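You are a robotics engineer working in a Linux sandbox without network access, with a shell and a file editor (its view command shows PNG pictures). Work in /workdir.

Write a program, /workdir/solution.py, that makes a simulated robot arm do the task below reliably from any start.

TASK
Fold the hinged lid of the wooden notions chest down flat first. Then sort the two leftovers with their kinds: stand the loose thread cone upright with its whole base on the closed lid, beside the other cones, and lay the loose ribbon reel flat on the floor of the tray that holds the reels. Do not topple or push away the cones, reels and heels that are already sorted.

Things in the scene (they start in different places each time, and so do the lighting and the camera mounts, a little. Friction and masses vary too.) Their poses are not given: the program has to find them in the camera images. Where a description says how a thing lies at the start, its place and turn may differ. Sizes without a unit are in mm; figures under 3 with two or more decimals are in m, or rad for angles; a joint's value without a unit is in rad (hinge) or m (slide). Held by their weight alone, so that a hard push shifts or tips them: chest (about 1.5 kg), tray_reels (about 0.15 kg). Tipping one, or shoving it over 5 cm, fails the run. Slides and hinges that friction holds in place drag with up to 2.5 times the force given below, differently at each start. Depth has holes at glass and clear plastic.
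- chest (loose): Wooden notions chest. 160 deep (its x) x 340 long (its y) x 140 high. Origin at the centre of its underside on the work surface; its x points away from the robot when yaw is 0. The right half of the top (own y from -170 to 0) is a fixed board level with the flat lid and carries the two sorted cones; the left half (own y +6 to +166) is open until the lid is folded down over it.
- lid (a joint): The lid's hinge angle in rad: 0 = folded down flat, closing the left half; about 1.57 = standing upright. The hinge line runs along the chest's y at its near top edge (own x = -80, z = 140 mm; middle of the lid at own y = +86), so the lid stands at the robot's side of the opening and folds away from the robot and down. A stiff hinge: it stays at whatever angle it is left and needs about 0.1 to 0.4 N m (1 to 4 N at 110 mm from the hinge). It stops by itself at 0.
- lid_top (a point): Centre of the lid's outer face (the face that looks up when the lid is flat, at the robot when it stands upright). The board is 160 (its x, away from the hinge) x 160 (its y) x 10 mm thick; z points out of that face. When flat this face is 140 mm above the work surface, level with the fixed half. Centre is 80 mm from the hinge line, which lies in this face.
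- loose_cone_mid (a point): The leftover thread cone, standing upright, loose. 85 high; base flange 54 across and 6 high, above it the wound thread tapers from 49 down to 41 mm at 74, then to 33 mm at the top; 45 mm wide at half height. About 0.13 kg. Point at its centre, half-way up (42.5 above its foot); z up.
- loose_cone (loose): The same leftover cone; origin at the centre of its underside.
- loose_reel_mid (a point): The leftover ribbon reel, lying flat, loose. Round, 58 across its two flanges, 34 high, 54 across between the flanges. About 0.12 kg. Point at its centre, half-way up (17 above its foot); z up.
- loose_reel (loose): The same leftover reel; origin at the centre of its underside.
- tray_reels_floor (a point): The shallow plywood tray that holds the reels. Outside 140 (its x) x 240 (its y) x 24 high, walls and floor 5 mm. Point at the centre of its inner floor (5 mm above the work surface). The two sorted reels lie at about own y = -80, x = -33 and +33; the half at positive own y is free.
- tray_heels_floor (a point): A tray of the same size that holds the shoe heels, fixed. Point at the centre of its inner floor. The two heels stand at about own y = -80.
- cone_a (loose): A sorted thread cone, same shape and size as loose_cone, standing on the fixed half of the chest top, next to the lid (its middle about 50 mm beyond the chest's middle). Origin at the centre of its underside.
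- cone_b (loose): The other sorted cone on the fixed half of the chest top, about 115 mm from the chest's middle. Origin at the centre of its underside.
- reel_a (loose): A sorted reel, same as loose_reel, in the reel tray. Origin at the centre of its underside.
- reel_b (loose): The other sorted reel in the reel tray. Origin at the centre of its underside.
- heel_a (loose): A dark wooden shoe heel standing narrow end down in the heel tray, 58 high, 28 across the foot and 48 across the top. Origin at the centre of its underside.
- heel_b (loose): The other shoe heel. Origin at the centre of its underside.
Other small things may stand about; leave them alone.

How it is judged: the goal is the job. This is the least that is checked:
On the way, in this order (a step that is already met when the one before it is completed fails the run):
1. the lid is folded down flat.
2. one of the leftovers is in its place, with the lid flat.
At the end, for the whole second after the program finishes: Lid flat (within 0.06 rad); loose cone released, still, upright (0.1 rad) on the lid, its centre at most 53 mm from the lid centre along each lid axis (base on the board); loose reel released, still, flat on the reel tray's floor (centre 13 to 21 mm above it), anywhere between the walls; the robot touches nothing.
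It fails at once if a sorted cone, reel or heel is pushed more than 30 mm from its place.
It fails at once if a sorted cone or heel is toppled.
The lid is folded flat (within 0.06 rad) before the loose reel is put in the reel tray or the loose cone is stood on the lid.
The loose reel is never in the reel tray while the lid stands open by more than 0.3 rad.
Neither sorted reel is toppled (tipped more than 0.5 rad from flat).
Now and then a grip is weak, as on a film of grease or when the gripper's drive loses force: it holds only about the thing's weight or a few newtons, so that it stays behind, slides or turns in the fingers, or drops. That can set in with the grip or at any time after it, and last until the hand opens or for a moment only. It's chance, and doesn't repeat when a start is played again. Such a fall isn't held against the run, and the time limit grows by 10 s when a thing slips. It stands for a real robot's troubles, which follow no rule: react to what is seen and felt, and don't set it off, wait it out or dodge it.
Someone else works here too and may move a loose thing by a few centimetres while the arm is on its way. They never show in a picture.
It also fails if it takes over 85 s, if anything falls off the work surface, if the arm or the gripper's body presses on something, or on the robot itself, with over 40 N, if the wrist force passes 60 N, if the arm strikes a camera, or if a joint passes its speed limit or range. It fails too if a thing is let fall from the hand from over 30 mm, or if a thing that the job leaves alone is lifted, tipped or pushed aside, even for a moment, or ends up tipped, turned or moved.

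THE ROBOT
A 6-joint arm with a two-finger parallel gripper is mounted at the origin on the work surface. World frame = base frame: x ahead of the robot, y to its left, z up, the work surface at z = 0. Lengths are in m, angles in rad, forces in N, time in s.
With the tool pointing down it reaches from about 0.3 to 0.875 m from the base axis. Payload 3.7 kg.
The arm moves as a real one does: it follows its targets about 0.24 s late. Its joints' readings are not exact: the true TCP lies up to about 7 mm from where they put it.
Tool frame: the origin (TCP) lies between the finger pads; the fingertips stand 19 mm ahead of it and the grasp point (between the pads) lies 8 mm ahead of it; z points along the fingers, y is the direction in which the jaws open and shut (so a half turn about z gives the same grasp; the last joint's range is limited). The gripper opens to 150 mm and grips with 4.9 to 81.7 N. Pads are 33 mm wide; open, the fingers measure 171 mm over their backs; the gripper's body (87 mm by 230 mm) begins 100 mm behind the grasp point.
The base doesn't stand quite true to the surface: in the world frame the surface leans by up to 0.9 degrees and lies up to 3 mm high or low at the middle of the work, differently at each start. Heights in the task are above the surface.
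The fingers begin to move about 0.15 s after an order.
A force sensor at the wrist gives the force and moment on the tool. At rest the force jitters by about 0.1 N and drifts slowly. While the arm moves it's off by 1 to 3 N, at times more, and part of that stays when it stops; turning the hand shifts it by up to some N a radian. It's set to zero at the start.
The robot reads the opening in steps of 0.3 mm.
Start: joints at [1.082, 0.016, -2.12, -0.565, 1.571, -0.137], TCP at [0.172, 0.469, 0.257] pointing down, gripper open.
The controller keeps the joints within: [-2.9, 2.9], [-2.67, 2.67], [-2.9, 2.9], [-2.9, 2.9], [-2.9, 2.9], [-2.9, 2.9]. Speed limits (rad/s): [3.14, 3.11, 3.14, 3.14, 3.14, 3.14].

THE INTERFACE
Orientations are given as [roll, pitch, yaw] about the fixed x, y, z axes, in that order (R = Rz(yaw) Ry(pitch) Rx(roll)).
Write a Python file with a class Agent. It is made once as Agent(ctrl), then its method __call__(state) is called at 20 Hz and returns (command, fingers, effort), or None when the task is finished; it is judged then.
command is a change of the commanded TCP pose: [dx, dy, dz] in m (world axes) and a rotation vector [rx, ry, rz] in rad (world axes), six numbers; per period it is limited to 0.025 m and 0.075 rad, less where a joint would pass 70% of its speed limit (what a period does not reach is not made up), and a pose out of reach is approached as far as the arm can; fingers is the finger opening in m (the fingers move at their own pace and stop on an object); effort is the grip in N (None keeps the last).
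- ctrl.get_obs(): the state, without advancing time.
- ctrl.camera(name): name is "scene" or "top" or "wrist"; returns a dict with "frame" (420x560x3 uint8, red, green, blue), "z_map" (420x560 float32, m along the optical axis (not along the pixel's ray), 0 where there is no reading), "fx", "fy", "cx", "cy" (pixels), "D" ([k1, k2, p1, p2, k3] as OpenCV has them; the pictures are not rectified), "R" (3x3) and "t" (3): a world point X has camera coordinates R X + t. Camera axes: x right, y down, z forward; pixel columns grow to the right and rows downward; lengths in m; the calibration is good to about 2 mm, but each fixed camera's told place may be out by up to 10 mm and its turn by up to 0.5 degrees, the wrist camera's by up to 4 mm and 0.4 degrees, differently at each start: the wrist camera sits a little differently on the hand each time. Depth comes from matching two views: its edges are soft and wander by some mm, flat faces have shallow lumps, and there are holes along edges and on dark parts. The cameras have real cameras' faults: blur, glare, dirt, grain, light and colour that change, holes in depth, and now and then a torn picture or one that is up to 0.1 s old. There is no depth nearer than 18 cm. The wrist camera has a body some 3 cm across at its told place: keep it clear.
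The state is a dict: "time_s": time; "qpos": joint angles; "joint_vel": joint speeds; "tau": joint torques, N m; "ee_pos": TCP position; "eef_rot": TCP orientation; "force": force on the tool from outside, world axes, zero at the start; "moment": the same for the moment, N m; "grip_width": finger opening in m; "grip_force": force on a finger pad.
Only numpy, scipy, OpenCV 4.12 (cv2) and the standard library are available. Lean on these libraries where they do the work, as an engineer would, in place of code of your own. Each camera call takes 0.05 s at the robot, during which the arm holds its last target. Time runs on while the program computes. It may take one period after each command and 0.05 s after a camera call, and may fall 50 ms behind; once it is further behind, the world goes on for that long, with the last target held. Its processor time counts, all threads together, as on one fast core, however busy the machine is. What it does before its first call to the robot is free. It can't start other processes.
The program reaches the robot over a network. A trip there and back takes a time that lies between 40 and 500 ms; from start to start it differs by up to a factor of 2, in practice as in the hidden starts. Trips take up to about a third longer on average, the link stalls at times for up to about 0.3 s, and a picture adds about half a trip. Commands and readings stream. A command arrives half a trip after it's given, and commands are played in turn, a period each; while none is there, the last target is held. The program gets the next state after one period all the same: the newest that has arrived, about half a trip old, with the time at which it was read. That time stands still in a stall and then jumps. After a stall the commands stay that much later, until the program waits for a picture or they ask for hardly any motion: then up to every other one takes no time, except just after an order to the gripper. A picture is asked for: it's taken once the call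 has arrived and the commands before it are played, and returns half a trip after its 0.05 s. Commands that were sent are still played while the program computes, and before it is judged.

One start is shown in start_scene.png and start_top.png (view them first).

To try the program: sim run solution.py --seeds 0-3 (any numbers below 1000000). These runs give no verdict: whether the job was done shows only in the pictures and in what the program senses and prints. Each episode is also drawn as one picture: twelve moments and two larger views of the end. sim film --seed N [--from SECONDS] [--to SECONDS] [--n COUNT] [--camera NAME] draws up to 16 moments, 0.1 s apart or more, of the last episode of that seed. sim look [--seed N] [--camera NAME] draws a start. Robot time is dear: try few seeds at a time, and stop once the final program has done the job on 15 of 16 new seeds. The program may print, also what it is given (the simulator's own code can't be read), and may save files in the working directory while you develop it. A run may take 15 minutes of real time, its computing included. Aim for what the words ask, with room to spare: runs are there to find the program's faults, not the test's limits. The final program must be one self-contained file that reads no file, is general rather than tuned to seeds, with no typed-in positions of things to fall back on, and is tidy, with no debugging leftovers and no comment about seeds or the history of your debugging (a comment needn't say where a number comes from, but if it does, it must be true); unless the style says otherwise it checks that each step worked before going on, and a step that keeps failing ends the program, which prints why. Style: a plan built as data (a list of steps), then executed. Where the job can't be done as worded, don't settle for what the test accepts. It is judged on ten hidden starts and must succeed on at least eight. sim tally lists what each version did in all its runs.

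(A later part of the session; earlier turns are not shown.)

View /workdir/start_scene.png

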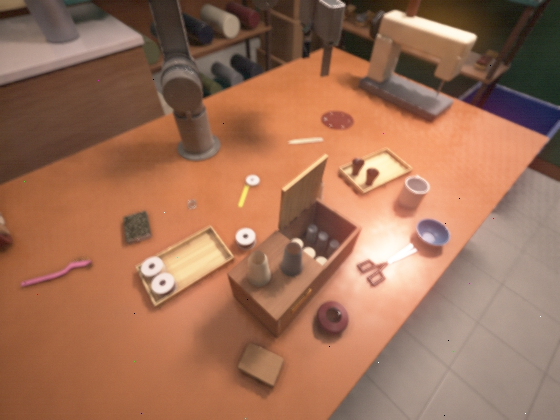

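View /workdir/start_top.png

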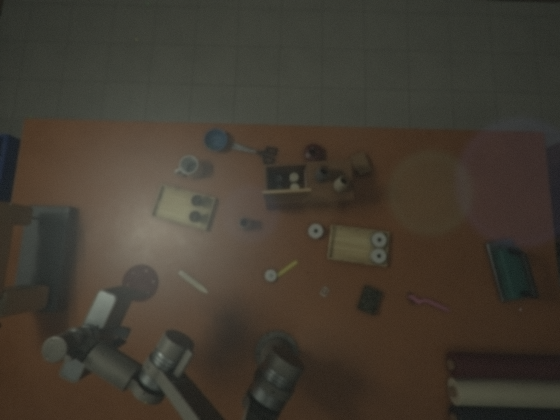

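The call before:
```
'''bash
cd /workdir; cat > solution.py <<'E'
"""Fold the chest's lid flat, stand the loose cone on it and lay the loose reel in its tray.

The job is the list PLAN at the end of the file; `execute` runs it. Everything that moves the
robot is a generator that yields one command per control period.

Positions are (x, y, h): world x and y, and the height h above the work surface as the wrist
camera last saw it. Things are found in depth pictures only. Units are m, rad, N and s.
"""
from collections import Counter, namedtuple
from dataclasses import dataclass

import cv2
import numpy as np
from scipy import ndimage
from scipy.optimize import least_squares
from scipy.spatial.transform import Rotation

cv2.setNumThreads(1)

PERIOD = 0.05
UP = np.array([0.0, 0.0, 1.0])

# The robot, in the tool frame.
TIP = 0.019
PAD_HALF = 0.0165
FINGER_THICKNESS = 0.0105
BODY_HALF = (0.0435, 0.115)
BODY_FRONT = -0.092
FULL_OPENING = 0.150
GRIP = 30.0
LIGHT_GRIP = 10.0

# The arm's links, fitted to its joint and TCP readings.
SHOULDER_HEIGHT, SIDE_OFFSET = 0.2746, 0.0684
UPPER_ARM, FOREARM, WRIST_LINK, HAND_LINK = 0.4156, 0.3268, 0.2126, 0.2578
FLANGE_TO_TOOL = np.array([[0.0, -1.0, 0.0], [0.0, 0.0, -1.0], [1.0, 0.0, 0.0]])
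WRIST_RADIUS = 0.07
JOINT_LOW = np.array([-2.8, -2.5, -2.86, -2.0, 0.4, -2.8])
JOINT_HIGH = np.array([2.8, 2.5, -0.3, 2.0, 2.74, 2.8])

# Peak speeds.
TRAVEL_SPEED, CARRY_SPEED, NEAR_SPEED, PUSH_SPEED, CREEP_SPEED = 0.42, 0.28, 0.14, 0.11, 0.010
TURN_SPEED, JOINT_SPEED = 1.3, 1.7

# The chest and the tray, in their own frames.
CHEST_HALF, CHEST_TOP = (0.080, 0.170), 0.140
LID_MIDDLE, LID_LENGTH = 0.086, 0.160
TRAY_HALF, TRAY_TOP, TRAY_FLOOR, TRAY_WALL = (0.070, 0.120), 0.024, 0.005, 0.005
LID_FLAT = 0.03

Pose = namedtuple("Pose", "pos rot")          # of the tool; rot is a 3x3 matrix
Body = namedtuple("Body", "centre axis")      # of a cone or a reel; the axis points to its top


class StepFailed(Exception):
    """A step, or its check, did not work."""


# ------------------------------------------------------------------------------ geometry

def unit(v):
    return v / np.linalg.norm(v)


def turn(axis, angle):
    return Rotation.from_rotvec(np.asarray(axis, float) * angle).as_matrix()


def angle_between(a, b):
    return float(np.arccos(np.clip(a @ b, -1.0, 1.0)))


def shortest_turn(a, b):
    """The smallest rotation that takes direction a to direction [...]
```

```text
ik 0.00038372881169634887 5.342948306008566e-16
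mount [ 0.0698 -0.006  -0.1879] [0.0001 0.0026 0.    ]
top Frame(x=np.float64(0.6565936098078057), y=np.float64(0.021882522233228348), yaw=np.float64(0.13000000000000003)) 0.49886698 0.2606379985809326
  Frame(x=np.float64(0.6610783939531436), y=np.float64(0.018434811228847974), yaw=np.float64(0.15000000000000002)) 1.456075967550172 0.36934453 0.0202023983001709 0.09976053237915039
  Frame(x=np.float64(0.53), y=np.float64(0.444), yaw=np.float64(-0.010000000000000002)) 0.6991732 0.36211371421813965
  [Body(centre=array([0.5079, 0.0281, 0.0412]), axis=array([0.0397, 0.0154, 0.9991])), Body(centre=array([ 0.4687, -0.1539,  0.017 ]), axis=array([ 0.0088, -0.0051,  0.9999]))] 0.07251286506652832
      774 [ 0.4695 -0.151   0.032 ] [0.0, np.float64(0.97)]
      306 [0.5038 0.0246 0.0447] [np.float64(0.82), np.float64(0.3)]
      265 [ 0.733 -0.353  0.023] [0.0, np.float64(0.3)]
  Frame(x=np.float64(0.6612980542586752), y=np.float64(0.016446105809860907), yaw=np.float64(0.15000000000000002)) 1.4608627959250322 0.5386331 0.016633272171020508 0.12431693077087402
  Frame(x=np.float64(0.53), y=np.float64(0.444), yaw=np.float64(-0.010000000000000002)) 0.77665275 0.38797640800476074
  [Body(centre=array([0.5079, 0.0264, 0.0417]), axis=array([0.0014, 0.0023, 1.    ])), Body(centre=array([ 0.468 , -0.153 ,  0.0166]), axis=array([-0.0109, -0.0184,  0.9998]))] 0.09606385231018066
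      683 [ 0.4707 -0.151   0.0314] [0.0, np.float64(0.98)]
      330 [0.5126 0.0241 0.0428] [np.float64(0.84), np.float64(0.27)]
      2044 [ 0.7702 -0.3693  0.0279] [0.0, np.float64(0.52)]
      747 [0.8202 0.3215 0.0245] [0.0, np.float64(0.21)]
      525 [ 0.8281 -0.069   0.028 ] [0.0, np.float64(0.57)]
ik 0.000383612758416918 1.6653345369377348e-16
mount [ 0.0698 -0.006  -0.1879] [-0.0014 -0.0001  0.    ]
top Frame(x=np.float64(0.62), y=np.float64(-0.012), yaw=np.float64(0.019999999999999997)) 0.45689365 0.18970870971679688
  Frame(x=np.float64(0.61976001599968), y=np.float64(-2.3999200010667993e-06), yaw=np.float64(0.03)) 1.585440393343271 0.39285535 0.015987157821655273 0.11335372924804688
  Frame(x=np.float64(0.38977704625129034), y=np.float64(0.3695982960822599), yaw=np.float64(0.23634954084936233)) 0.603481 0.3837268352508545
  [Body(centre=array([0.5335, 0.2289, 0.0431]), axis=array([ 0.0002, -0.0163,  0.9999])), Body(centre=array([ 0.4563, -0.0061,  0.0167]), axis=array([-0.0003, -0.014 ,  0.9999]))] 0.08511686325073242
      699 [ 0.4575 -0.0058  0.0317] [0.0, np.float64(1.0)]
      718 [0.5315 0.2259 0.0484] [np.float64(0.84), np.float64(0.39)]
      1098 [0.7069 0.4165 0.0405] [np.float64(0.31), np.float64(0.61)]
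  Frame(x=np.float64(0.61776251547889), y=np.float64(-0.00010235825854242346), yaw=np.float64(0.05)) 1.4748694050224602 0.47377557 0.016417503356933594 0.11307573318481445
  None None 0.36756372451782227
  [None, None] 7.152557373046875e-06
      1301 [ 0.4857 -0.3721  0.0296] [np.float64(0.15), np.float64(0.3)]
      469 [ 0.4653 -0.0056  0.032 ] [0.0, np.float64(1.0)]
      465 [0.5401 0.2286 0.0472] [np.float64(0.89), np.float64(0.39)]
      2219 [ 0.7799 -0.3507  0.0275] [0.0, np.float64(0.51)]
      1048 [ 0.8063 -0.1233  0.0297] [0.0, np.float64(0.7)]
      549 [0.8211 0.2939 0.0242] [0.0, np.float64(0.28)]
ik 0.00038353215013087194 4.440892098500626e-16
mount [ 0.0698 -0.006  -0.1879] [ 0.0014 -0.0008  0.    ]
top Frame(x=np.float64(0.6673980576707529), y=np.float64(0.08575650260944398), yaw=np.float64(-0.11999999999999998)) 0.52161103 0.1666123867034912
  Frame(x=np.float64(0.661438910931424), y=np.float64(0.086454908040274), yaw=np.float64(-0.10999999999999999)) 1.4174948617363765 0.4003537 0.01278829574584961 0.11291861534118652
  Frame(x=np.float64(0.49633884626803687), y=np.float64(-0.4525379497383075), yaw=np.float64(0.07817477042468114)) 0.60436547 0.41933202743530273
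  [Body(centre=array([ 0.5176, -0.1804,  0.0422]), axis=array([ 0.0244, -0.0384,  0.999 ])), Body(centre=array([0.4865, 0.054 , 0.0169]), axis=array([-0.0027, -0.0121,  0.9999]))] 0.10938477516174316
      711 [0.4867 0.0531 0.032 ] [0.0, np.float64(1.0)]
      720 [ 0.5173 -0.177   0.0453] [np.float64(0.9), np.float64(0.38)]
      2770 [0.6766 0.4353 0.0515] [np.float64(0.25), np.float64(0.32)]
      991 [ 0.7217 -0.3552  0.0266] [0.0, np.float64(0.8)]
  Frame(x=np.float64(0.6614412058556297), y=np.float64(0.0864747758531775), yaw=np.float64(-0.11999999999999998)) 1.4255264139987687 0.55584383 0.017411231994628906 0.11985588073730469
  Frame(x=np.float64(0.49633884626803687), y=np.float64(-0.4525379497383075), yaw=np.float64(0.07817477042468114)) 0.61724186 0.422321081161499
  [Body(centre=array([ 0.5169, -0.181 ,  0.0422]), axis=array([-0.0022, -0.0113,  0.9999])), Body(centre=array([0.486 , 0.0545, 0.0166]), axis=array([-0.0062,  0.0053,  1.    ]))] 0.1266191005706787
      1640 [0.5475 0.413  0.0271] [np.float64(0.18), np.float64(0.31)]
      962 [0.4661 0.4541 0.032 ] [np.float64(0.09), np.float64(0.24)]
      667 [0.4881 0.0531 0.0315] [0.0, np.float64(0.98)]
      628 [ 0.5188 -0.1779  0.0457] [np.float64(0.93), np.float64(0.49)]
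      2465 [0.6886 0.4454 0.0536] [np.float64(0.36), np.float64(0.3)]
      2090 [ 0.748  -0.3645  0.0274] [0.0, np.float64(0.5)]
ik 0.00038365119066829934 2.220446049250313e-16
mount [ 0.0698 -0.006  -0.1879] [-0.0022  0.      0.    ]
top Frame(x=np.float64(0.6950755076095467), y=np.float64(-0.1181628352834627), yaw=np.float64(-0.14999999999999997)) 0.5177711 0.22471046447753906
  Frame(x=np.float64(0.7014492573266505), y=np.float64(-0.11474206154094739), yaw=np.float64(-0.11999999999999993)) 1.4459056768010838 0.37883744 0.017184972763061523 0.11229538917541504
  Frame(x=np.float64(0.4847341291393554), y=np.float64(-0.40479989277032447), yaw=np.float64(-0.1963495408493623)) 0.7873907 0.434375524520874
  [Body(centre=array([ 0.559 , -0.0091,  0.0419]), axis=array([ 0.0216, -0.0179,  0.9996])), Body(centre=array([0.4796, 0.0527, 0.0171]), axis=array([0.0016, 0.0033, 1.    ]))] 0.07517266273498535
      715 [0.4803 0.0515 0.0321] [0.0, np.float64(1.0)]
      421 [ 0.5562 -0.0085  0.045 ] [np.float64(0.85), np.float64(0.27)]
      1445 [0.7087 0.416  0.0504] [np.float64(0.56), np.float64(0.41)]
  Frame(x=np.float64(0.7014469624024449), y=np.float64(-0.11476192935385088), yaw=np.float64(-0.10999999999999993)) 1.4429335088899555 0.4914637 0.01282191276550293 0.11631393432617188
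  Frame(x=np.float64(0.5823050800294599), y=np.float64(0.39698598690803205), yaw=np.float64(0.294524311274043)) 0.63370425 0.42952656745910645
  [Body(centre=array([ 0.5587, -0.0107,  0.0417]), axis=array([ 0.0026, -0.0236,  0.9997])), Body(centre=array([0.4775, 0.0521, 0.0167]), axis=array([-0.0098, -0.0016,  1.    ]))] 0.08360075950622559
      674 [0.4797 0.0512 0.0317] [0.0, np.float64(0.99)]
      250 [ 0.5619 -0.0071  0.0418] [np.float64(0.78), np.float64(0.25)]
      938 [ 0.8029 -0.3737  0.0295] [np.float64(0.62), np.float64(0.42)]
      848 [0.8144 0.2697 0.0235] [0.0, np.float64(0.31)]
```

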